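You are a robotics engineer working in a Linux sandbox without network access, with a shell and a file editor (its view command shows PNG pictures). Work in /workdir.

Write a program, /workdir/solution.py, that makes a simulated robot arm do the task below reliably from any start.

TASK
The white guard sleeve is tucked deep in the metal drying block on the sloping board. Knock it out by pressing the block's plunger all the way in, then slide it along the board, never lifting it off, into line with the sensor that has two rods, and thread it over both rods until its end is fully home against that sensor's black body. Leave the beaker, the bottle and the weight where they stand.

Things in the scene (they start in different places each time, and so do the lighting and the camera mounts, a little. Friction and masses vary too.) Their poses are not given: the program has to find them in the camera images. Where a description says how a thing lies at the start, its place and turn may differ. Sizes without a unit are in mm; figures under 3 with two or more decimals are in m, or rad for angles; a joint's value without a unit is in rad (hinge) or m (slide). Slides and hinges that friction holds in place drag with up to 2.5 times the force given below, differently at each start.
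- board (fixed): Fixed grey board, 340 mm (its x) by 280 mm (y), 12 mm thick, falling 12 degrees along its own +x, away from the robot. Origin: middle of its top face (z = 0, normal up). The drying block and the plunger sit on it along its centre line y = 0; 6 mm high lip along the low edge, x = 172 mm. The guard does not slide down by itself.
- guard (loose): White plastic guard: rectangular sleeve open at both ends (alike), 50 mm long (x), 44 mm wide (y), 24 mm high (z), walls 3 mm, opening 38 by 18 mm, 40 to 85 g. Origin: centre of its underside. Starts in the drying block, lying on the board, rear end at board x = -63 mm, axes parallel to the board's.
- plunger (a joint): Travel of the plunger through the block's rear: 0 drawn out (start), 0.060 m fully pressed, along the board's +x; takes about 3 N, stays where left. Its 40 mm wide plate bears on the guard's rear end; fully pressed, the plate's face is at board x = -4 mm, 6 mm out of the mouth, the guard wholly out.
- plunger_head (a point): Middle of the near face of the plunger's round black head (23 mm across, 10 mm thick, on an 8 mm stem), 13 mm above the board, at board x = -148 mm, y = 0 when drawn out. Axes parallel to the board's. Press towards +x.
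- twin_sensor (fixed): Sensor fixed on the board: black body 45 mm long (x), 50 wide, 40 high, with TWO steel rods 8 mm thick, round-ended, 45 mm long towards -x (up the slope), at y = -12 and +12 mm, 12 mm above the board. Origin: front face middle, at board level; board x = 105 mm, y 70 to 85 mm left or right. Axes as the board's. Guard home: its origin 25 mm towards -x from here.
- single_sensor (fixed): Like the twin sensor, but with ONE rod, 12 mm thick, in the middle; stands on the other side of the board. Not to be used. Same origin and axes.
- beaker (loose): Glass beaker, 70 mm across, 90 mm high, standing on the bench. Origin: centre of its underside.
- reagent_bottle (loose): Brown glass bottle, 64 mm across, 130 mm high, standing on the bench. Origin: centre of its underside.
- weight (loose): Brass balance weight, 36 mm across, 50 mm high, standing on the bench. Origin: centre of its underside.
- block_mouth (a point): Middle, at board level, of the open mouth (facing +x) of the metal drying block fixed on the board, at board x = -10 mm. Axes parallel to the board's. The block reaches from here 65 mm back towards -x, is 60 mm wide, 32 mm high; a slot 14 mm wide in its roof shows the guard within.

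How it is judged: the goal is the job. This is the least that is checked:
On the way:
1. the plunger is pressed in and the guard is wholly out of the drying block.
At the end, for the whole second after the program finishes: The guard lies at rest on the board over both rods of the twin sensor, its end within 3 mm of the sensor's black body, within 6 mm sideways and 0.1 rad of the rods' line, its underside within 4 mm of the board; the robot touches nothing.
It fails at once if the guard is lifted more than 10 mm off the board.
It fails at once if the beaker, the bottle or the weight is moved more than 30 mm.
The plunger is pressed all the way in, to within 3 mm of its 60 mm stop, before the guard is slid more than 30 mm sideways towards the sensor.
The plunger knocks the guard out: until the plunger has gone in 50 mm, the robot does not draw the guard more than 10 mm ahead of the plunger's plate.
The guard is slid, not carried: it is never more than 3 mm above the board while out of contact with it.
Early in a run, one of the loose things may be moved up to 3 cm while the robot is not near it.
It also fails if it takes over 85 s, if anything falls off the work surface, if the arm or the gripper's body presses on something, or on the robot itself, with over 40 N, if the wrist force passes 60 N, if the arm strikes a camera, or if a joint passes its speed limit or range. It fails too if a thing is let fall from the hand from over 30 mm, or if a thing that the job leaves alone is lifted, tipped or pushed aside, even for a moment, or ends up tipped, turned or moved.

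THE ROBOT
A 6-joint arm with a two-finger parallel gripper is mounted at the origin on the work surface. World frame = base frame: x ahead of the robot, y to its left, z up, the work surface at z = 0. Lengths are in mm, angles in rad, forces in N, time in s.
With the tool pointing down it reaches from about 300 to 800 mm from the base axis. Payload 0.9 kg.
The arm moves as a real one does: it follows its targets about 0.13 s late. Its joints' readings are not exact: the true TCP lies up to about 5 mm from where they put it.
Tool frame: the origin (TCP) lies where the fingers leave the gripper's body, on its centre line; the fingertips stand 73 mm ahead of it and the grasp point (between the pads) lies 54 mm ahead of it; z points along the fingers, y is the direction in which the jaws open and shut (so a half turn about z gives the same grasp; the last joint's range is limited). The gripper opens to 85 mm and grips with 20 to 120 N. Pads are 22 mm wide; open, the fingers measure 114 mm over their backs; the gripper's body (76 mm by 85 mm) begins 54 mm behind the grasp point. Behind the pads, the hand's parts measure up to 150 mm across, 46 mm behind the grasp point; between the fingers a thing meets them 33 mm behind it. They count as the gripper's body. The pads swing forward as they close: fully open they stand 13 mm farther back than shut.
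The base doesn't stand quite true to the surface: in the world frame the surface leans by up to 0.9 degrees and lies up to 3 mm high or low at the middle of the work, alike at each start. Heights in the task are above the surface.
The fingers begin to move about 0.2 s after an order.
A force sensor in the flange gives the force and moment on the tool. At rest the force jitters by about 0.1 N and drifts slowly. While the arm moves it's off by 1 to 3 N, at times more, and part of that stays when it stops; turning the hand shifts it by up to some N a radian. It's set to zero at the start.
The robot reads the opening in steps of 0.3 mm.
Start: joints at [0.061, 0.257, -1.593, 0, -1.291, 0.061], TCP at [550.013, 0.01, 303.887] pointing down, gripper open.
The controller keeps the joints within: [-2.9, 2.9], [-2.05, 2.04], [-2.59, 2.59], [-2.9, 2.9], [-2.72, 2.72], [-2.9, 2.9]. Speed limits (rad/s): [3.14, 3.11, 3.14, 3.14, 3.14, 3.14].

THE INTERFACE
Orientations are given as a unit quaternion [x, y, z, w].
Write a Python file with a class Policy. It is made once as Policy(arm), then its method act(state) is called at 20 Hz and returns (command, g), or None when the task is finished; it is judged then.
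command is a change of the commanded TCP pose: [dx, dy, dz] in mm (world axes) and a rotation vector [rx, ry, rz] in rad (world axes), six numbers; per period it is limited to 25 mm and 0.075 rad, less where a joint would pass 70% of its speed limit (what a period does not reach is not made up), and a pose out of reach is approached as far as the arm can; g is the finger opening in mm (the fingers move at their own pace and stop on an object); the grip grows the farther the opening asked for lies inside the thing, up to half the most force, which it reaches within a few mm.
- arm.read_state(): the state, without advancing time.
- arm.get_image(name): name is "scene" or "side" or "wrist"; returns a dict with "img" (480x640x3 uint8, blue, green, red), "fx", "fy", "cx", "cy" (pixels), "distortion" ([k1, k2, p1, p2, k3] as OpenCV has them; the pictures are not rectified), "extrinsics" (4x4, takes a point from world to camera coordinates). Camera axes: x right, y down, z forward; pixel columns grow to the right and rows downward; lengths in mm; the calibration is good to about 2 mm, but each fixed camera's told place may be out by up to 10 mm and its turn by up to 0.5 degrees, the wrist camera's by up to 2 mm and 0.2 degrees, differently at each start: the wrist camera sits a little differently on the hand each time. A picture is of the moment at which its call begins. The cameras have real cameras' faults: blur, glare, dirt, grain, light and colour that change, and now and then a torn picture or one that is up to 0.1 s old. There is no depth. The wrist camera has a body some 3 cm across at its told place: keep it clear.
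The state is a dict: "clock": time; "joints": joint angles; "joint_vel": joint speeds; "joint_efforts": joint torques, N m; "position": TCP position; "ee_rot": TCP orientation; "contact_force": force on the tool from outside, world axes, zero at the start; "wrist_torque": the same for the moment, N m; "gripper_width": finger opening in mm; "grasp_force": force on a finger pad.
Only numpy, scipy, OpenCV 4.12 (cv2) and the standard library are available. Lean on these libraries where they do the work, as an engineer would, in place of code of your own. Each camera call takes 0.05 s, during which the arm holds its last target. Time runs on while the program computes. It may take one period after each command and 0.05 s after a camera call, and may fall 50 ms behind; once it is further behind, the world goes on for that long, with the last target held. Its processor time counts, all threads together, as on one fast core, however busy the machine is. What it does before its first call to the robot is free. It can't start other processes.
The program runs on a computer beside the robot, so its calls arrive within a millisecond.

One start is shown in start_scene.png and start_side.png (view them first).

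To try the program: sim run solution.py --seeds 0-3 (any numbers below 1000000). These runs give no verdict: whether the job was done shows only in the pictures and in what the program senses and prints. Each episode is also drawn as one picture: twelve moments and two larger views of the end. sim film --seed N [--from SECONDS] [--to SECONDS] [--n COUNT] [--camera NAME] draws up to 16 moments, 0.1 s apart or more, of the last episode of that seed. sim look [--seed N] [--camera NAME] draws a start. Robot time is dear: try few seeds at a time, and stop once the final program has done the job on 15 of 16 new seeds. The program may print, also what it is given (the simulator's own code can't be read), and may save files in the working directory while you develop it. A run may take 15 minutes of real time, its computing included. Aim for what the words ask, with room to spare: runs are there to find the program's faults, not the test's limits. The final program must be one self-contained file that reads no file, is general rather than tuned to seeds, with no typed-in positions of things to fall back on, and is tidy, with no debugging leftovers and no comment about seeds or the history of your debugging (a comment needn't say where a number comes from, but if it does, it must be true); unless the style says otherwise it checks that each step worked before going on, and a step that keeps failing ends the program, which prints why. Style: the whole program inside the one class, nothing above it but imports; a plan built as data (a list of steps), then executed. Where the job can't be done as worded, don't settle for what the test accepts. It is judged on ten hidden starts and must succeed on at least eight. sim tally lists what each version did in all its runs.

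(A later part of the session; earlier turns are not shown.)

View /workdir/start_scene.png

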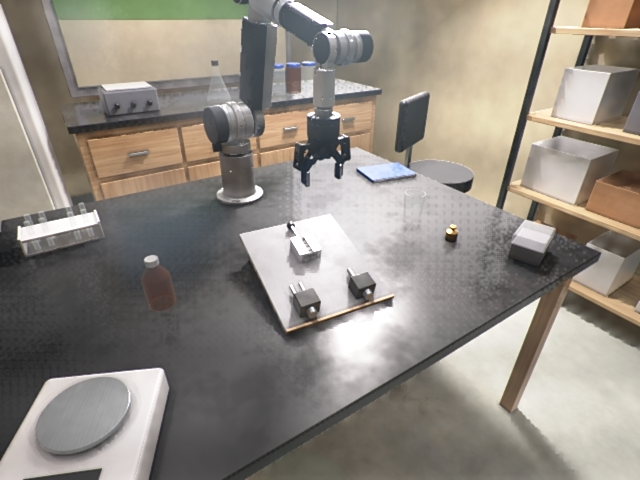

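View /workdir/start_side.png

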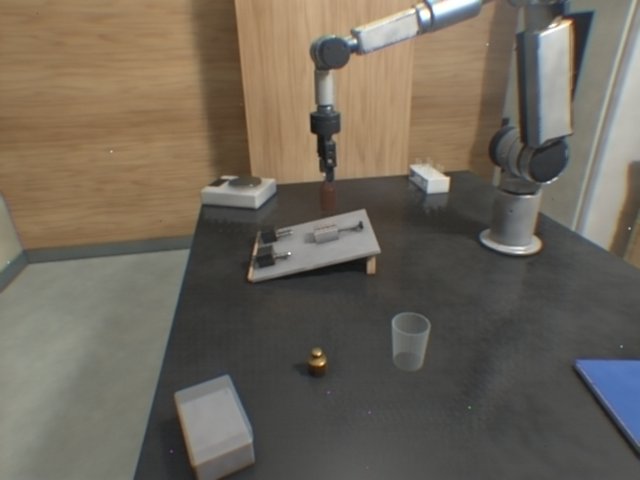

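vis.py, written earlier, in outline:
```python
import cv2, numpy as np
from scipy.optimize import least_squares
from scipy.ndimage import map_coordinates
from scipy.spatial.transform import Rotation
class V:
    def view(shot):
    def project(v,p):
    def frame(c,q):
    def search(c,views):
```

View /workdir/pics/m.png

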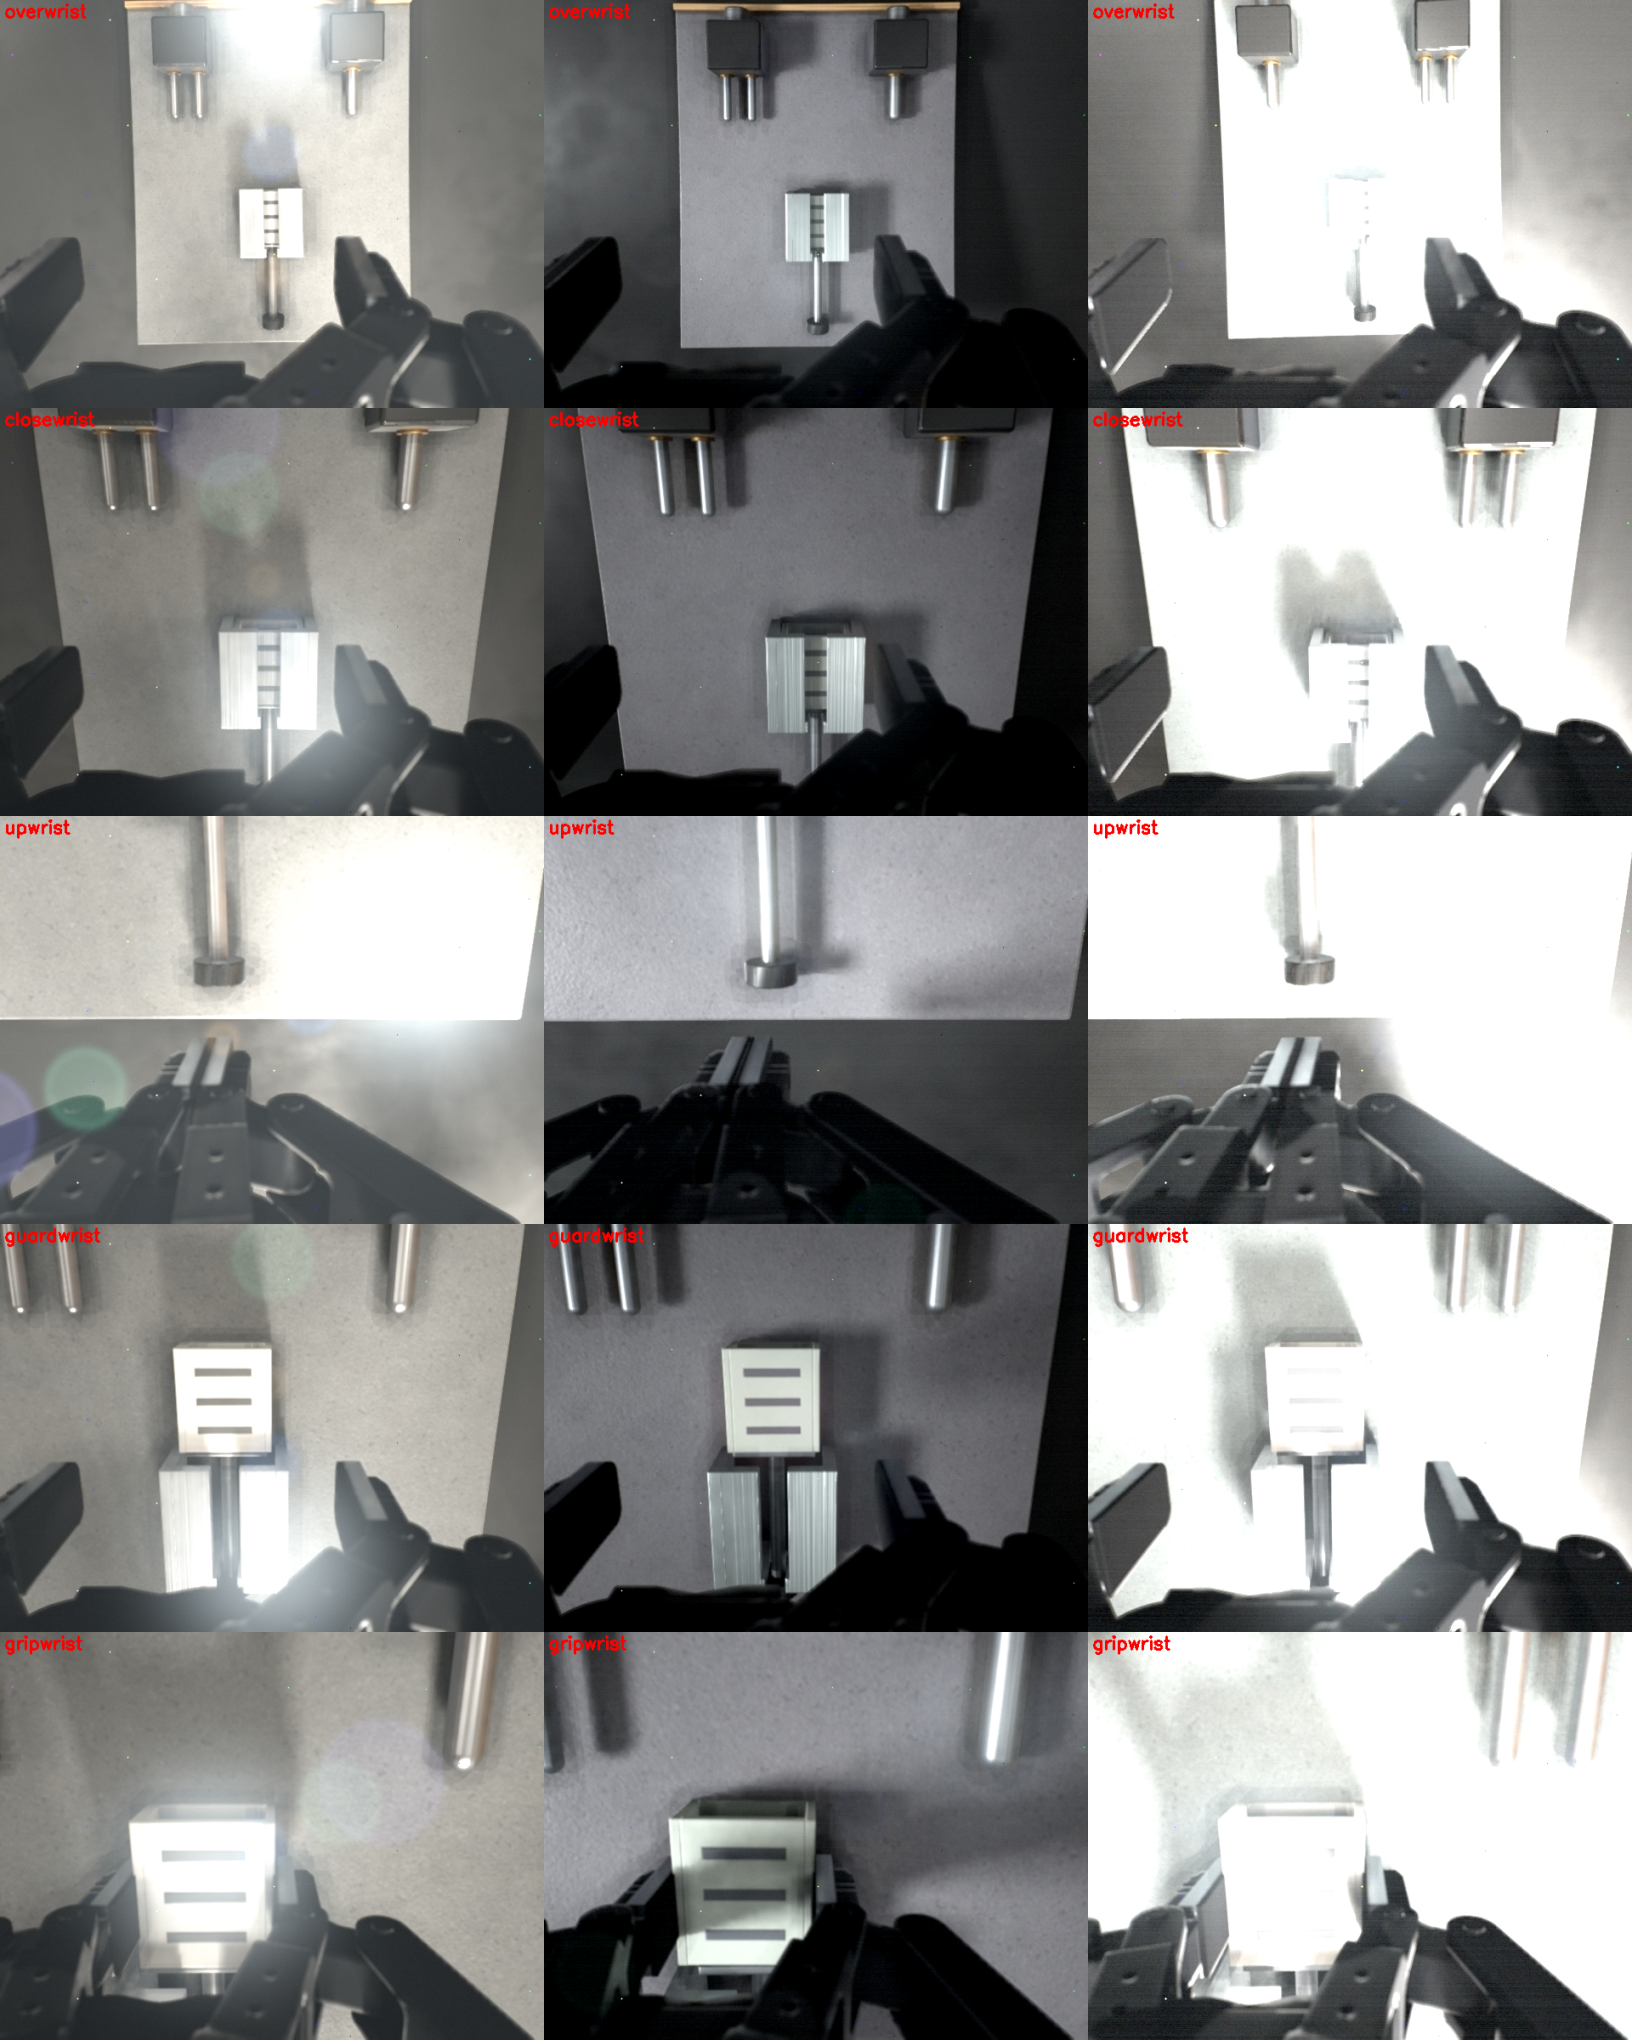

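```bash
cd /workdir; cat > t2.py <<'E'
import pickle,glob
from vis import *
def top(v,q,z,xs,ys):
    R,o=V.frame(q); X,Y=np.meshgrid(xs,ys,indexing='ij')
    uv=V.project(v,np.dstack([X,Y,X*0+z])@R.T+o).astype(np.float32)
    return cv2.remap(v['img'],uv,None,cv2.INTER_LINEAR).astype(np.float32)
rows=[]
for f in sorted(glob.glob('data/e0*')):
    d=pickle.load(open(f,'rb'))
    for i in (3,4):
        v=V.view(d['rec'][i][2]); t=top(v,d['q'],12,np.arange(50,120,.25),np.arange(-115,115,.25))
        y=t[...,2]-t[...,0]; y=np.clip((y-np.median(y))*4+40,0,255)
        rows.append(np.hstack([t,np.dstack([y]*3)]))
cv2.imwrite('pics/m.png',np.vstack(rows))
E
python3 t2.py
```

View /workdir/pics/m.png

```text
[ WARN:0@2.038] global loadsave.cpp:1063 imwrite_ Unsupported depth image for selected encoder is fallbacked to CV_8U.
```

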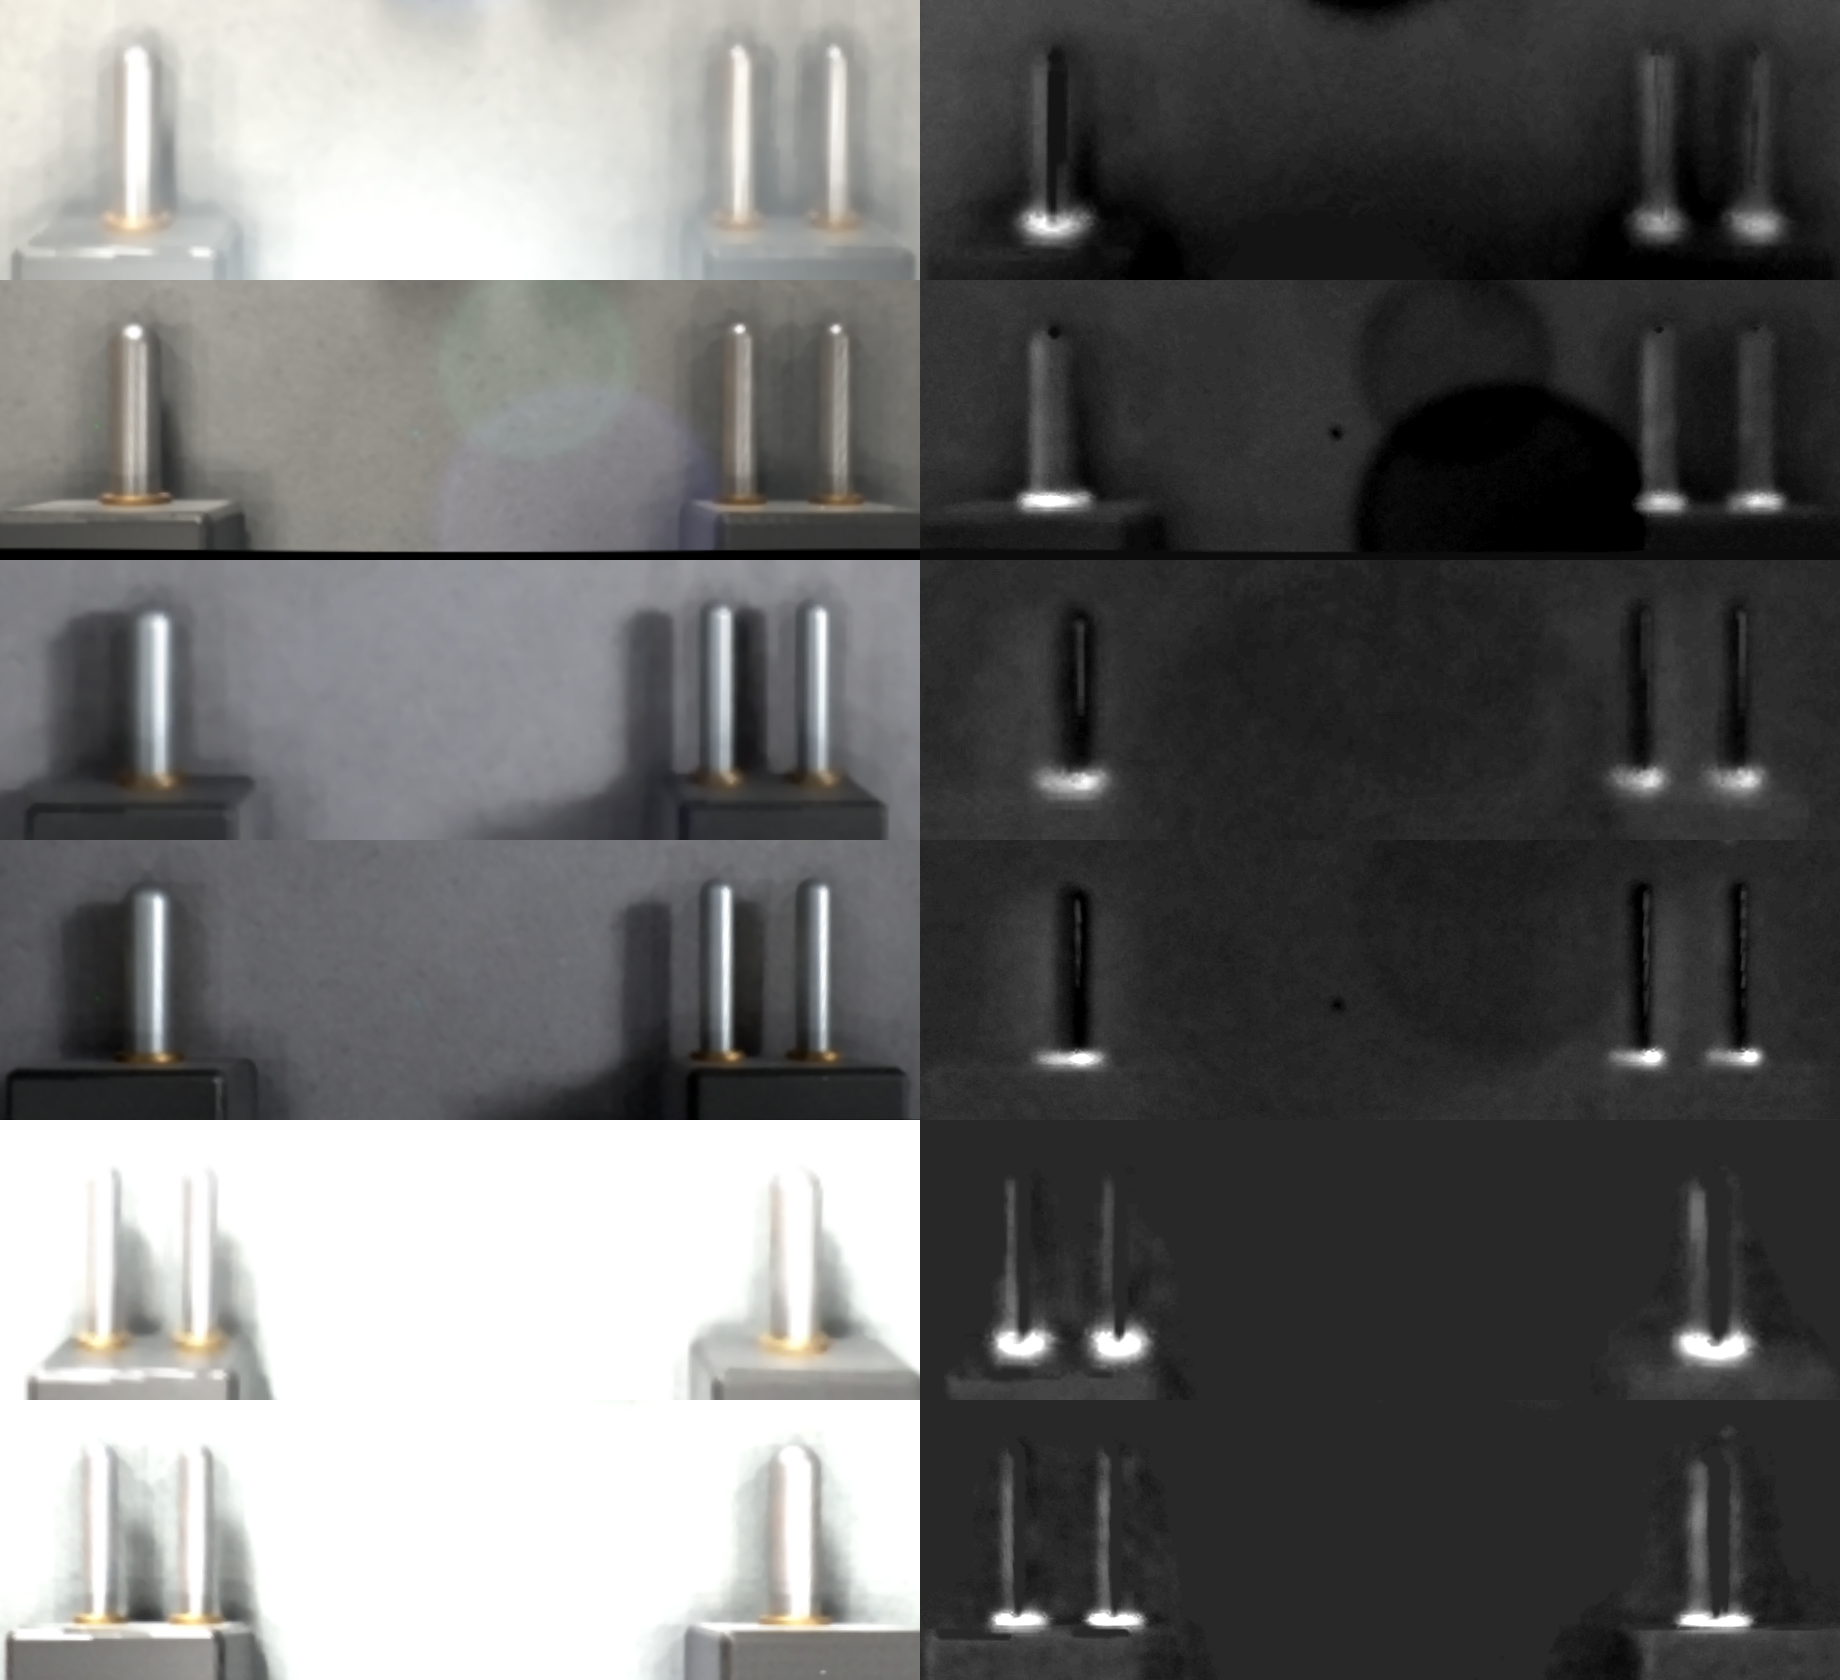

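```bash
cd /workdir; cat > solution.py <<'E'
import cv2
import numpy as np
from scipy.ndimage import map_coordinates
from scipy.optimize import least_squares
from scipy.spatial.transform import Rotation


class Policy:
    """Knocks the guard out of the drying block and slides it onto the twin sensor.

    The plan is a list of steps. Each step is a generator that yields one arm command per
    period and raises Fault when its check fails. Units are mm, rad, N and s; positions and
    forces are in the board's frame unless they are called "world".
    """

    class Fault(Exception):
        """A step did not have the effect it should have."""

    PERIOD = 0.05
    TIME_LIMIT = 79.0

    # The board and the things on it.
    SLOPE = np.radians(12)
    CORNERS = np.array([[-170., -140, 0], [170, -140, 0], [170, 140, 0], [-170, 140, 0]])
    BOARD_HEIGHT = 170 * np.sin(SLOPE) + 12 * np.cos(SLOPE)  # low edge resting on the bench
    HEAD_X, STROKE, PLATE_X, MOUTH_X = -148.0, 60.0, -4.0, -10.0
    GUARD_LENGTH, GUARD_WIDTH, GUARD_HEIGHT = 50.0, 44.0, 24.0
    SENSOR_X, SENSOR_Y = 105.0, (70.0, 85.0)
    ROD_LENGTH, ROD_Y, ROD_Z = 45.0, 12.0, 12.0

    # The hand. Heights are of the TCP above the board, the fingers along the board's normal.
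    DOWN = Rotation.from_quat([1, 0, 0, 0])
    PAD_HALF = 11.0
    WORK_Z, CLEAR_Z = 79.0, 130.0
    OPEN, AROUND_GUARD, ON_GUARD, SHUT = 85.0, 66.0, 41.0, 0.0

    # Forces.
    BUMP, PLUNGER_STOP, HOLD_DOWN, SEAT = 14.0, 20.0, 6.0, 10.0

    PIXEL = 0.5  # mm per pixel of the plan views

    def __init__(self, arm):
        cv2.setNumThreads(1)
        self.arm = arm
        self.plan = [
            # what is done, how, and how often it may be tried
            ("find the board", self.find_board, 3),
            ("measure the board", self.measure_board, 3),
            ("pick the twin sensor", self.pick_sensor, 3),
            ("press the plunger", self.press_plunger, 2),
            ("measure the rods", self.measure_rods, 3),
            ("find the guard", self.find_guard, 3),
            ("grip the guard", self.grip_guard, 2),
            ("slide the guard into line", self.line_up, 2),
            ("thread the guard", self.thread_guard, 3),
            ("let go", self.let_go, 2),
            ("inspect the result", self.inspect, 3),
        ]
        self.state = None
        self.target = self.target_turn = None  # commanded TCP pose, world
        self.opening = self.OPEN
        self.board = None      # world x, y, z, then yaw, extra pitch and roll
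        self.views = []        # wrist views that the board is fitted to
        self.sensor = None     # x, y of the twin sensor's face
        self.guard = None      # x, y of the guard where the plunger left it
        self.in_hand = None    # x, y of the guard less those of the TCP
        self.grip_z = None     # TCP height with the held guard lying on the board
        self.tare = np.zeros(3)
        self.commands = self.execute()

    def act(self, state):
        self.state = state
        if self.target is None:
            self.target = np.array(state["position"], float)
            self.target_turn = Rotation.from_quat(state["ee_rot"])
        if state["clock"] > self.TIME_LIMIT + 5:
            print("Stopped: out of time.")
            return None
        command = next(self.commands, None)
        return None if command is None else (command, self.opening)

    def execute(self):
        for name, step, tries in self.plan:
            for attempt in range(tries):
                try:
                    yield from step(attempt)
                    break
                except self.Fault as fault:
                    print(f"Could not {name} (try {attempt + 1} of {tries}): {fault}.")
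                    if attempt + 1 == tries or self.state["clock"] > self.TIME_LIMIT:
                        print(f"Stopped: unable to {name}.")
                        yield from self.withdraw()
                        return
        print("Done: the guard is home on the twin sensor.")

    def require(self, condition, complaint):
        if not condition:
            raise self.Fault(complaint)

    # ------------------------------------------------------------------ steps

    def find_board(self, attempt):
        if attempt:
            yield from self.move_world(self.target + [0, 0, 40], self.target_turn)
        views = [self.look(name) for name in ("scene", "side", "wrist")]
        self.board, match = self.search_board(views)
        yield from self.wait(0.1)
        self.require(match > 0.4, f"no outline matches well (best {match:.2f})")

    def measure_board(self, attempt):
        above = self.to_world([38 - 15 * attempt, 20 + 25 * attempt, 0]) + [0, 0, 360]
        yield from self.move_world(above, Rotation.from_euler("z", self.board[3]) * self.DOWN)
        self.views.append(self.look())
        self.board = self.fit_board(self.views)

    def pick_sensor(self, attempt):
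        yield from self.move([40 + 12 * attempt, 20, 205 + 35 * attempt])
        view = self.look()
        self.views.append(view)
        self.board = self.fit_board(self.views)
        middle = np.mean(self.SENSOR_Y)
        sides = [self.locate_twin(view, side * middle, 13) for side in (-1, 1)]
        (_, worse), (self.sensor, better) = sorted(sides, key=lambda found: found[1])
        self.require(better > max(4, 3 * worse),
                     f"no clear pair of rods (scores {better:.1f} and {worse:.1f})")

    def press_plunger(self, attempt):
        touch_x = self.HEAD_X - self.PAD_HALF
        stop_x = touch_x + self.STROKE
        self.opening = self.SHUT
        yield from self.rise()
        yield from self.move([touch_x - 9, 0, self.CLEAR_Z])
        yield from self.move([touch_x - 9, 0, self.WORK_Z], speed=70)
        self.zero_force()
        stopped = yield from self.push(stop_x - 4, 25, self.PLUNGER_STOP)
        if not stopped:
            stopped = yield from self.push(stop_x + 14, 6, self.PLUNGER_STOP)
        reached = self.tcp()[0]
        yield from self.move([reached - 8, 0, self.WORK_Z], speed=40, bump=np.inf)
        self.require(stopped, "the plunger's stop was not felt")
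        self.require(abs(reached - stop_x) < 7, f"it stopped {stop_x - reached:.1f} mm short")

    def measure_rods(self, attempt):
        yield from self.rise()
        self.opening = self.OPEN
        yield from self.view_sensor(attempt)
        found, score = self.locate_twin(self.look(), self.sensor[1], 6)
        self.require(score > 4, f"the rods are not seen (score {score:.1f})")
        self.sensor = found

    def find_guard(self, attempt):
        half = self.GUARD_LENGTH / 2
        at_plate = np.array([self.PLATE_X + half, 0])
        yield from self.move([at_plate[0] - 10 - 15 * attempt, 15 * attempt, self.CLEAR_Z])
        self.guard, score = self.locate_guard(self.look(), at_plate, (12, 8))
        self.require(score > 0.25, f"no guard before the block (score {score:.2f})")
        self.require(self.guard[0] - half > self.MOUTH_X, "the guard is still in the block")

    def grip_guard(self, attempt):
        yield from self.set_opening(self.AROUND_GUARD + 10 * attempt)
        yield from self.rise()
        yield from self.move([*self.guard, self.CLEAR_Z])
        yield from self.move([*self.guard, self.WORK_Z - 2], speed=60)
        self.zero_force()
        yield from self.set_opening(self.GUARD_WIDTH + 6)
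        yield from self.set_opening(self.ON_GUARD, speed=10)
        self.check_grip()
        here = self.tcp()
        self.grip_z = here[2]
        seen, score = self.locate_guard(self.look(), np.array([self.guard[0], here[1]]), (1, 4))
        # The jaws centre the guard, so an offset seen across them is the camera's own error,
        # which the rods' measured line shares. In a poor picture that small term is left out.
        across = seen[1] - here[1] if score > 0.25 else 0.0
        self.in_hand = np.array([self.guard[0] - here[0], across])

    def line_up(self, attempt):
        lane_x = self.lane_x()
        for goal in ([lane_x, self.held_guard()[1]], [lane_x, self.sensor[1]]):
            blocked = yield from self.slide(goal, 22, self.BUMP)
            self.require(not blocked, "the guard ran into something")
        miss = np.linalg.norm(self.held_guard() - goal)
        self.require(miss < 2, f"the guard is {miss:.1f} mm off its place")

    def thread_guard(self, attempt):
        home_x = self.sensor[0] - self.GUARD_LENGTH / 2
        line = self.sensor[1] + (0, 3, -3)[attempt]
        if attempt:
            yield from self.slide([self.lane_x(), self.held_guard()[1]], 20, self.BUMP)
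            yield from self.slide([self.lane_x(), line], 10, self.BUMP)
        legs = [(home_x - self.ROD_LENGTH + 6, 8), (home_x - 6, 18), (home_x + 12, 5)]
        for x, speed in legs:
            blocked = yield from self.slide([x, line], speed, self.BUMP, settle=False)
            if blocked:
                break
        yield from self.wait(0.3)
        short = home_x - self.held_guard()[0]
        self.require(blocked, "the sensor's body was not felt")
        self.require(abs(short) < 4, f"the guard stopped {short:.1f} mm short")

    def let_go(self, attempt):
        yield from self.withdraw()
        self.require(self.state["gripper_width"] > self.GUARD_WIDTH + 10, "the jaws stayed shut")
        self.require(self.tcp()[2] > self.CLEAR_Z - 5, "the hand did not come away")

    def inspect(self, attempt):
        yield from self.view_sensor(attempt)
        home = self.sensor - [self.GUARD_LENGTH / 2, 0]
        seen, score = self.locate_guard(self.look(), home, (8, 8))
        gap, aside = home - seen
        print(f"Guard seen {gap:.1f} mm from the sensor's body, {aside:.1f} mm off the rods' line.")
        self.require(score > 0.25, f"the guard is not seen clearly (score {score:.2f})")
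        self.require(abs(gap) < 3 and abs(aside) < 4, "the guard is not home")

    def view_sensor(self, attempt):
        """Bring the wrist camera over the roots of the twin sensor's rods."""
        yield from self.move([self.sensor[0] - 66, self.sensor[1] + 20 - 20 * attempt,
                              self.CLEAR_Z + 25 * attempt])

    def lane_x(self):
        """The guard's x when it is midway between the plunger's plate and the rods' tips."""
        return self.sensor[0] - (self.SENSOR_X - self.PLATE_X + self.ROD_LENGTH) / 2

    def check_grip(self):
        width = self.state["gripper_width"]
        self.require(abs(width - self.GUARD_WIDTH) < 3 and self.state["grasp_force"] > 10,
                     f"the guard is not held (opening {width:.1f} mm)")

    # ------------------------------------------------------------------ frames and senses

    def frame(self, board=None):
        """The board's axes (as columns) and origin in the world."""
        x, y, z, yaw, pitch, roll = self.board if board is None else board
        axes = Rotation.from_euler("ZYX", [yaw, self.SLOPE + pitch, roll]).as_matrix()
        return axes, np.array([x, y, z])

    def to_world(self, points, board=None):
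        axes, origin = self.frame(board)
        return np.asarray(points) @ axes.T + origin

    def to_board(self, points):
        axes, origin = self.frame()
        return (points - origin) @ axes

    def tcp(self):
        return self.to_board(self.state["position"])

    def held_guard(self):
        return self.tcp()[:2] + self.in_hand

    def zero_force(self):
        self.tare = np.array(self.state["contact_force"], float)

    def force(self):
        return (self.state["contact_force"] - self.tare) @ self.frame()[0]

    # ------------------------------------------------------------------ motion

    def nudge(self, shift):
        """The command for a small shift along the board's axes."""
        shift = self.frame()[0] @ shift
        self.target = self.target + shift
        return np.r_[shift, 0, 0, 0]

    def wait(self, seconds):
        for _ in range(round(seconds / self.PERIOD)):
            yield np.zeros(6)

    def set_opening(self, opening, speed=200):
        count = int(np.ceil(abs(opening - self.opening) / (speed * self.PERIOD)))
        for self.opening in np.linspace(self.opening, opening, count + 1)[1:]:
            yield np.zeros(6)
        yield from self.wait(0.4)

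    def move_world(self, goal, turn, speed=160, bump=BUMP):
        """Move in a straight line and come to rest; stop at an unexpected touch."""
        shift, swing = goal - self.target, (turn * self.target_turn.inv()).as_rotvec()
        seconds = 1.5 * max(np.linalg.norm(shift) / speed, np.linalg.norm(swing) / 0.6, 0.15)
        phase = np.linspace(0, np.pi, int(seconds / self.PERIOD) + 2)
        before = np.array(self.state["contact_force"])
        for share in np.diff(-np.cos(phase) / 2):
            felt = np.linalg.norm(self.state["contact_force"] - before)
            self.require(felt < bump, f"the hand touched something ({felt:.0f} N)")
            self.target = self.target + share * shift
            self.target_turn = Rotation.from_rotvec(share * swing) * self.target_turn
            yield share * np.r_[shift, swing]
        yield from self.wait(0.35)
        miss = np.linalg.norm(goal - self.state["position"])
        self.require(miss < 6, f"the arm ended {miss:.0f} mm from its goal")

    def move(self, goal, **limits):
        square = Rotation.from_matrix(self.frame()[0]) * self.DOWN
        yield from self.move_world(self.to_world(goal), square, **limits)

    def rise(self):
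        x, y, z = self.tcp()
        if z < self.CLEAR_Z - 5:
            yield from self.move([x, y, self.CLEAR_Z], speed=90, bump=2 * self.BUMP)

    def withdraw(self):
        """Take the load off whatever is held, open the jaws and lift the hand clear."""
        if self.board is None or self.tcp()[2] > self.CLEAR_Z - 5:
            return
        slack = self.tcp() - self.to_board(self.target)
        for _ in range(6):
            yield self.nudge(slack * [1, 1, 0.5] / 6)
        yield from self.wait(0.2)
        if self.in_hand is not None:
            yield from self.set_opening(self.GUARD_WIDTH + 4, speed=12)
            yield from self.set_opening(self.AROUND_GUARD)
        try:
            yield from self.rise()
        except self.Fault as fault:
            print(f"Could not lift the hand clear: {fault}.")

    def push(self, end_x, speed, stop_force):
        """Drive the hand down the slope; return whether stop_force was met before end_x."""
        while self.to_board(self.target)[0] < end_x:
            if -self.force()[0] > stop_force:
                yield from self.wait(0.3)
                return True
            yield self.nudge([speed * self.PERIOD, 0, 0])
        return False

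    def slide(self, goal, speed, stop_force, settle=True):
        """Slide the held guard straight to goal, pressing it on the board all the while.

        The hand steers back to the line, but gives way to a firm push from the side.
        Returns whether the guard was blocked.
        """
        goal = np.asarray(goal, float)
        way = goal - self.held_guard()
        ahead = way / max(np.linalg.norm(way), 1e-6)
        aside = np.array([-ahead[1], ahead[0]])
        left = np.linalg.norm(way)
        if not settle:
            left = (goal - self.in_hand - self.to_board(self.target)[:2]) @ ahead
        settling = round(0.6 / self.PERIOD) if settle else 0
        while left > 0 or settling > 0:
            self.check_grip()
            force, error = self.force(), goal - self.held_guard()
            if -force[:2] @ ahead > stop_force:
                return True
            if left > 0:
                forward = min(left, speed * self.PERIOD)
                left -= forward
            else:
                settling -= 1
                forward = 0.15 * error @ ahead if settling < 7 else 0.0
            side_force = force[:2] @ aside
            give = side_force - np.clip(side_force, -4, 4)
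            sideways = np.clip(0.12 * error @ aside + 0.06 * give, -0.4, 0.4)
            height = self.to_board(self.target)[2] - self.grip_z
            lift = np.clip(0.035 * (force[2] - self.HOLD_DOWN), -0.3, 0.3)
            lift = np.clip(height + lift, -7, 2.5) - height
            yield self.nudge([*(forward * ahead + sideways * aside), lift])
        return False

    # ------------------------------------------------------------------ vision

    def look(self, camera="wrist"):
        """An undistorted view; the median of three pictures removes grain and a torn frame."""
        shots = [self.arm.get_image(camera) for _ in range(3)]
        a, b, c = (shot["img"] for shot in shots)
        image = np.maximum(np.minimum(a, b), np.minimum(np.maximum(a, b), c))
        shot = shots[-1]
        lens = np.array([[shot["fx"], 0, shot["cx"]], [0, shot["fy"], shot["cy"]], [0, 0, 1.0]])
        image = cv2.undistort(cv2.medianBlur(image, 3), lens, np.asarray(shot["distortion"], float))
        return {"image": image, "grey": cv2.cvtColor(image, cv2.COLOR_BGR2GRAY),
                "matrix": lens @ np.asarray(shot["extrinsics"])[:3]}

    @staticmethod
    def project(view, world_points):
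        rays = world_points @ view["matrix"][:, :3].T + view["matrix"][:, 3]
        return rays[..., :2] / np.maximum(rays[..., 2:], 1.0)

    def search_board(self, views):
        """Try board poses all over the arm's reach against the edges in every view."""
        places = np.mgrid[380:800:10, -280:281:10].reshape(2, -1).T
        places = np.c_[places, np.full(len(places), self.BOARD_HEIGHT)]
        yaws = np.arange(-0.8, 0.81, 0.05)
        along = np.linspace(0.05, 0.95, 10, dtype=np.float32)
        bins = 12
        match = np.zeros((len(yaws), len(places)))
        for view in views:
            nearness = self.edge_nearness(view, places.mean(axis=0), bins)
            _, rows, columns = nearness.shape
            for i, yaw in enumerate(yaws):
                corners = places[:, None] + self.to_world(self.CORNERS, [0, 0, 0, yaw, 0, 0])
                start = self.project(view, corners).astype(np.float32)
                side = np.roll(start, -1, axis=1) - start
                angle = np.arctan2(side[..., 0], -side[..., 1])
                k = np.round(angle * bins / np.pi).astype(int) % bins
                pixels = start[..., None] + side[..., None] * along + 1.5
                u = np.clip(pixels[:, :, 0], 0, columns - 1).astype(int)
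                v = np.clip(pixels[:, :, 1], 0, rows - 1).astype(int)
                match[i] += nearness[k[..., None], v, u].mean(axis=(1, 2)) / len(views)
        i, j = np.unravel_index(match.argmax(), match.shape)
        return np.array([*places[j], yaws[i], 0, 0]), match[i, j]

    @staticmethod
    def edge_nearness(view, world_point, bins):
        """Per edge direction, an image that is 1 on such edges and 0 some 20 mm from them."""
        grey = cv2.GaussianBlur(view["grey"], (0, 0), 1.5)
        edges = cv2.Canny(grey, 20, 45, L2gradient=True) > 0
        angle = np.arctan2(cv2.Sobel(grey, cv2.CV_32F, 0, 1), cv2.Sobel(grey, cv2.CV_32F, 1, 0))
        depth = view["matrix"][2] @ np.r_[world_point, 1]
        reach = 20 * np.linalg.norm(view["matrix"][0, :3]) / depth
        layers = []
        for k in range(bins):
            alike = edges & (np.abs(np.sin(angle - k * np.pi / bins)) < 0.22)
            distance = cv2.distanceTransform((~alike).astype(np.uint8), cv2.DIST_L2, 3)
            layers.append(np.pad(np.maximum(0, 1 - distance / reach), 1))
        return np.array(layers)

    def fit_board(self, views):
        """Fit the board's pose to its two sides and its high edge in the wrist views."""
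        count = 32
        sides = [(self.CORNERS[i], self.CORNERS[(i + 1) % 4]) for i in (0, 2, 3)]
        points = np.vstack([np.linspace(a, b, count + 2)[1:-1] for a, b in sides])
        outward = np.repeat([[0., -1, 0], [0, 1, 0], [-1, 0, 0]], count, axis=0)
        board = self.board

        def errors(pose, sightings):
            misses = [((self.project(view, self.to_world(points[seen], pose)) - edge) * normal).sum(1)
                      for view, seen, edge, normal in sightings]
            priors = [(pose[2] - self.BOARD_HEIGHT) / 8, pose[4] / 0.01, pose[5] / 0.005]
            return np.concatenate(misses + [priors])

        for reach in (22, 8, 4):
            sightings = [self.find_edges(view, board, points, outward, reach) for view in views]
            fit = least_squares(errors, board, args=(sightings,), loss="cauchy", f_scale=reach / 4,
                                x_scale=[1, 1, 1, 0.005, 0.005, 0.005], max_nfev=20)
            board = fit.x
        seen = np.concatenate([sighting[1] for sighting in sightings])
        support = np.bincount(seen[np.abs(fit.fun[:-3]) < 1.5] // count, minlength=3)
        self.require(support.min() >= 5, f"too few points on the board's edges {support}")
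        self.require(abs(board[2] - self.BOARD_HEIGHT) < 12 and np.abs(board[4:]).max() < 0.05,
                     "the fitted board does not stand on the bench")
        return board

    def find_edges(self, view, board, points, outward, reach):
        """Near each point of the outline, the sharpest step from light board to dark bench."""
        def pixels(board_points):
            return self.project(view, self.to_world(board_points, board))

        at = pixels(points)
        tangent = pixels(points + np.cross(outward, [0, 0, 1])) - at
        tangent /= np.linalg.norm(tangent, axis=1, keepdims=True)
        normal = tangent[:, ::-1] * [1, -1]
        normal *= np.sign(((pixels(points + outward) - at) * normal).sum(1, keepdims=True))
        offsets = np.arange(-reach - 2, reach + 2.1, 0.5)
        grid = (at[:, None, None] + offsets[:, None, None] * normal[:, None, None]
                + np.arange(-4, 5)[:, None] * tangent[:, None, None])
        profile = map_coordinates(view["grey"], [grid[..., 1], grid[..., 0]], float, 1).mean(2)
        drop = profile[:, :-6] - profile[:, 6:]
        edge = at + normal * offsets[3:-3][drop.argmax(1), None]
        u, v = at.T
        above_fingers = (u > 20) & (u < 620) & (v > 15) & (v < 270)
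        between_fingers = (u > 110) & (u < 385) & (v > 15) & (v < 410)
        seen = np.flatnonzero((drop.max(1) > 8) & (above_fingers | between_fingers))
        return view, seen, edge[seen], normal[seen]

    def plan_view(self, view, centre, half_size, height):
        """The picture laid on a plane above the board (rows along x), and each pixel's x, y."""
        axes = [c + np.arange(-h, h + 0.01, self.PIXEL) for c, h in zip(centre, half_size)]
        grid = np.dstack(np.meshgrid(*axes, indexing="ij"))
        points = np.dstack([grid, np.full(grid.shape[:2], height)])
        pixels = self.project(view, self.to_world(points)).astype(np.float32)
        image = cv2.remap(view["image"], pixels, None, cv2.INTER_LINEAR, None, cv2.BORDER_REPLICATE)
        return image.astype(np.float32), grid

    def locate_twin(self, view, y, span):
        """Find the brass collars at the roots of two rods: the point between them and a score."""
        image, grid = self.plan_view(view, (self.SENSOR_X, y), (16, span + 20), self.ROD_Z)
        per_mm = round(1 / self.PIXEL)
        brass = cv2.GaussianBlur(image[..., 2] - image[..., 0], (0, 0), 1)
        brass = cv2.morphologyEx(brass, cv2.MORPH_TOPHAT, np.ones((9 * per_mm + 1, 1), np.uint8))
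        collar = cv2.blur(brass, (12 * per_mm + 1, 3 * per_mm + 1))
        between = cv2.blur(brass, (4 * per_mm + 1, 3 * per_mm + 1))
        apart = round(self.ROD_Y * per_mm)
        score = np.minimum(np.roll(collar, apart, 1), np.roll(collar, -apart, 1)) - between
        score[(np.abs(grid - [self.SENSOR_X, y]) > [9, span]).any(2)] = -np.inf
        best = np.unravel_index(score.argmax(), score.shape)
        centres = []
        for side in (-1, 1):
            near = (np.abs(grid - grid[best] - [0, side * self.ROD_Y]) <= [4, 10]).all(2)
            blob = brass[near] >= 0.35 * brass[near].max()
            centres.append(grid[near][blob].mean(0))
        return np.mean(centres, axis=0), score[best]

    def locate_guard(self, view, centre, span):
        """Find the guard's light top within span of centre: its x, y and a score of up to 1."""
        half = np.array([self.GUARD_LENGTH, self.GUARD_WIDTH]) / 2
        image, grid = self.plan_view(view, centre, half + span + 2, self.GUARD_HEIGHT)
        grey = cv2.GaussianBlur(image.mean(2), (0, 0), 1)
        long, wide = np.round(half / self.PIXEL).astype(int)
        slope_x, slope_y = (np.sign(g) * np.sqrt(np.tanh(np.abs(g) / 12)) for g in np.gradient(grey))
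        ends = cv2.blur(slope_x, (2 * wide - 5, 1))
        flanks = cv2.blur(slope_y, (1, 2 * long - 5))
        score = (np.roll(ends, long, 0) - np.roll(ends, -long, 0)
                 + np.roll(flanks, wide, 1) - np.roll(flanks, -wide, 1)) / 4
        score[(np.abs(grid - centre) > span).any(2)] = -np.inf
        best = np.unravel_index(score.argmax(), score.shape)
        return grid[best], score[best]
E
cat > devtail.py <<'E'

import pickle, time
Base=Policy
class Policy(Base):
    def __init__(s,arm):
        super().__init__(arm); s.ph=''; s.log=[]; s.rec=[]
        np.set_printoptions(precision=2,suppress=True,linewidth=170)
        def wrap(n,f):
            def g(a):
                s.ph=f.__name__; yield from f(a)
                if s.ph in ('press_plunger','grip_guard','line_up','thread_guard','inspect','pick_sensor'):
                    print(f"{s.state['clock']:.1f}",s.ph,'tcp',s.tcp(),'F',s.force(),*( ['board',s.board.round(3).tolist()] if s.ph=='pick_sensor' else ['inhand',s.in_hand,s.state['gripper_width'],round(s.state['grasp_force'])] if s.ph=='grip_guard' else ['short',round(s.sensor[0]-25-s.held_guard()[0],2),'dy',round(s.held_guard()[1]-s.sensor[1],2)] if s.ph=='thread_guard' else []))
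            return g
        s.plan=[(n,wrap(n,f),t) for n,f,t in s.plan]
    def look(s,c='wrist'):
        v=super().look(c); s.rec.append([s.ph,v,s.board,None]); return v
    def search_board(s,v):
        r=super().search_board(v); print('match',round(r[1],2)); return r
    def locate_twin(s,*a):
        r=super().locate_twin(*a); print('  twin',s.ph,r[0],round(float(r[1]),1)); s.rec[-1][2]=s.board
        if r[1]>3: s.rec[-1][3]=('twin',a[1:],r)
        return r
    def locate_guard(s,*a):
        r=super().locate_guard(*a); print('  guard',s.ph,r[0],round(float(r[1]),2)); s.rec[-1][3]=('guard',a[1:],r); return r
    def act(s,st):
        r=super().act(st)
        if s.board is not None: s.log.append((s.ph,st['clock'],s.tcp(),s.to_board(s.target),s.force(),st['gripper_width'],st['grasp_force']))
        if r is None:
            for ph in ('line_up','thread_guard'):
                L=[l for l in s.log if l[0]==ph]
                if L:
                    F=np.array([l[4] for l in L]); z=np.array([l[2][2] for l in L])-s.grip_z
                    print('  ',ph,'Fmin',F.min(0),'Fmax',F.max(0),'dz',z.min().round(2),z.max().round(2),'light',int((F[:,2]<2).sum()))
            L=[l for l in s.log if l[0]=='press_plunger' and l[2][2]<84 and l[4][0]<-2.5]
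            if L: print('   press from',L[0][2][0].round(1),'to',max(l[2][0] for l in L).round(1),'Fmed',np.median([l[4][0] for l in L]).round(1))
            name='data/r%d.pkl'%(time.time_ns()//1000%10**10); print(name)
            pickle.dump(dict(log=s.log,rec=s.rec),open(name,'wb'))
        return r
E
cat solution.py devtail.py > dev.py; sim run dev.py --seeds 0-2
```

```text
seed 0: ran (39.51 s, 0.41 s of it while the program computed)
  peaks (forces smoothed over 0.04 s; joint_speed as a share of its limit): {'wrist_N': 25.77, 'joint_speed': 0.17}
  printed:
    match 0.69
      twin pick_sensor [104.65 -78.94] 41.3
      twin pick_sensor [101.77  72.68] 1.2
    4.4 pick_sensor tcp [ 39.56  16.28 206.28] F [ 1.4   0.46 -0.02] board [554.986, -22.841, 47.702, -0.27, 0.015, -0.021]
    13.8 press_plunger tcp [-103.34   -0.45   79.53] F [ 0.53 -0.16 -0.84]
      twin measure_rods [104.38 -78.94] 45.8
      guard find_guard [22.  -1.5] 0.66
      guard grip_guard [22.   -0.93] 0.66
    22.8 grip_guard tcp [22.21 -1.43 77.94] F [-4.32 -0.22 18.08] inhand [-0.21  0.5 ] 42.687000000000005 59
    28.0 line_up tcp [ 27.63 -81.29  76.92] F [-0.31  1.7   6.02]
    34.0 thread_guard tcp [ 81.15 -79.31  77.13] F [-15.62   0.97   8.98] short -1.56 dy 0.13
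      guard inspect [ 80.88 -78.44] 0.38
    Guard seen -1.5 mm from the sensor's body, -0.5 mm off the rods' line.
    38.1 inspect tcp [ 38.8  -59.68 131.49] F [-0.4   0.21 -0.81]
    Done: the guard is home on the twin sensor.
       line_up Fmin [-4.59 -1.29 -1.72] Fmax [ 0.82  3.12 18.08] dz -1.02 0.14 light 4
       thread_guard Fmin [-15.76  -1.27  -1.72] Fmax [0.11 2.02 9.27] dz -1.03 -0.8 light 8
       press from -156.5 to -96.0 Fmed -6.2
    data/r5352414678.pkl
seed 1: ran (39.45 s, 0.3 s of it while the program computed)
  peaks (forces smoothed over 0.04 s; joint_speed as a share of its limit): {'wrist_N': 24.72, 'joint_speed': 0.17}
  printed:
    match 0.74
      twin pick_sensor [105.78 -89.7 ] 0.9
      twin pick_sensor [104.21  79.01] 23.7
    4.5 pick_sensor tcp [ 39.89  17.52 205.97] F [ 1.38  0.83 -0.34] board [582.695, -14.037, 46.455, 0.253, 0.015, -0.009]
    13.9 press_plunger tcp [-104.35    0.51   79.5 ] F [ 0.51  0.39 -1.32]
      twin measure_rods [104.56  76.63] 35.1
      guard find_guard [21. -1.] 0.99
      guard grip_guard [22.    1.35] 0.66
    23.4 grip_guard tcp [21.21 -1.15 77.96] F [-1.54  1.98 16.99] inhand [-0.21  2.5 ] 42.687000000000005 59
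    28.6 line_up tcp [27.78 75.63 78.71] F [ 0.59 -2.38  5.93]
    34.0 thread_guard tcp [78.17 73.99 78.67] F [-15.59   0.21   8.97] short 1.59 dy -0.14
      guard inspect [80.06 76.63] 0.94
    Guard seen -0.5 mm from the sensor's body, 0.0 mm off the rods' line.
    38.0 inspect tcp [ 38.92  96.68 131.53] F [ 0.58  0.1  -0.17]
    Done: the guard is home on the twin sensor.
       line_up Fmin [-2.93 -3.53 -1.32] Fmax [ 1.55  2.06 17.11] dz -0.01 0.76 light 2
       thread_guard Fmin [-15.48  -2.47  -1.45] Fmax [1.3  0.78 9.28] dz 0.64 1.02 light 10
       press from -157.8 to -96.9 Fmed -6.7
    data/r5352445559.pkl
seed 2: ran (40.68 s, 0.47 s of it while the program computed)
  peaks (forces smoothed over 0.04 s; joint_speed as a share of its limit): {'wrist_N': 23.75, 'joint_speed': 0.18}
  printed:
    match 0.64
      twin pick_sensor [104.7  -84.28] 0.7
      twin pick_sensor [104.11  82.28] 19.0
    4.7 pick_sensor tcp [ 39.82  19.75 205.6 ] F [0.48 0.04 1.08] board [586.292, -19.223, 45.565, -0.231, 0.01, -0.002]
    14.3 press_plunger tcp [-103.7    -0.63   79.54] F [-0.22  0.27 -0.81]
      twin measure_rods [104.44  80.91] 36.9
      guard find_guard [20.5  0.5] 0.99
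      guard grip_guard [20.5   1.57] 0.83
    23.8 grip_guard tcp [20.71  0.57 77.92] F [-2.83  0.14 15.68] inhand [-0.21  1.  ] 42.966 59
    29.0 line_up tcp [27.65 78.3  77.52] F [-0.08 -1.52  5.41]
    35.2 thread_guard tcp [80.49 80.17 77.39] F [-16.66   1.18   8.47] short -0.84 dy 0.26
      guard inspect [79.44 80.91] 0.7
    Guard seen 0.0 mm from the sensor's body, 0.0 mm off the rods' line.
    39.2 inspect tcp [ 39.1   99.9  131.62] F [-0.23  0.3  -1.1 ]
    Done: the guard is home on the twin sensor.
       line_up Fmin [-4.17 -2.59  3.61] Fmax [ 0.97  0.42 15.68] dz -0.4 0.04 light 0
       thread_guard Fmin [-16.76  -2.17   5.3 ] Fmax [0.25 1.52 9.05] dz -0.54 -0.39 light 0
       press from -157.3 to -96.3 Fmed -5.9
    data/r5353846896.pkl
seed 0 drawn, picture: /workdir/pics/film_10_0.png
seed 1 drawn, picture: /workdir/pics/film_10_1.png
seed 2 drawn, picture: /workdir/pics/film_10_2.png
3 run
```

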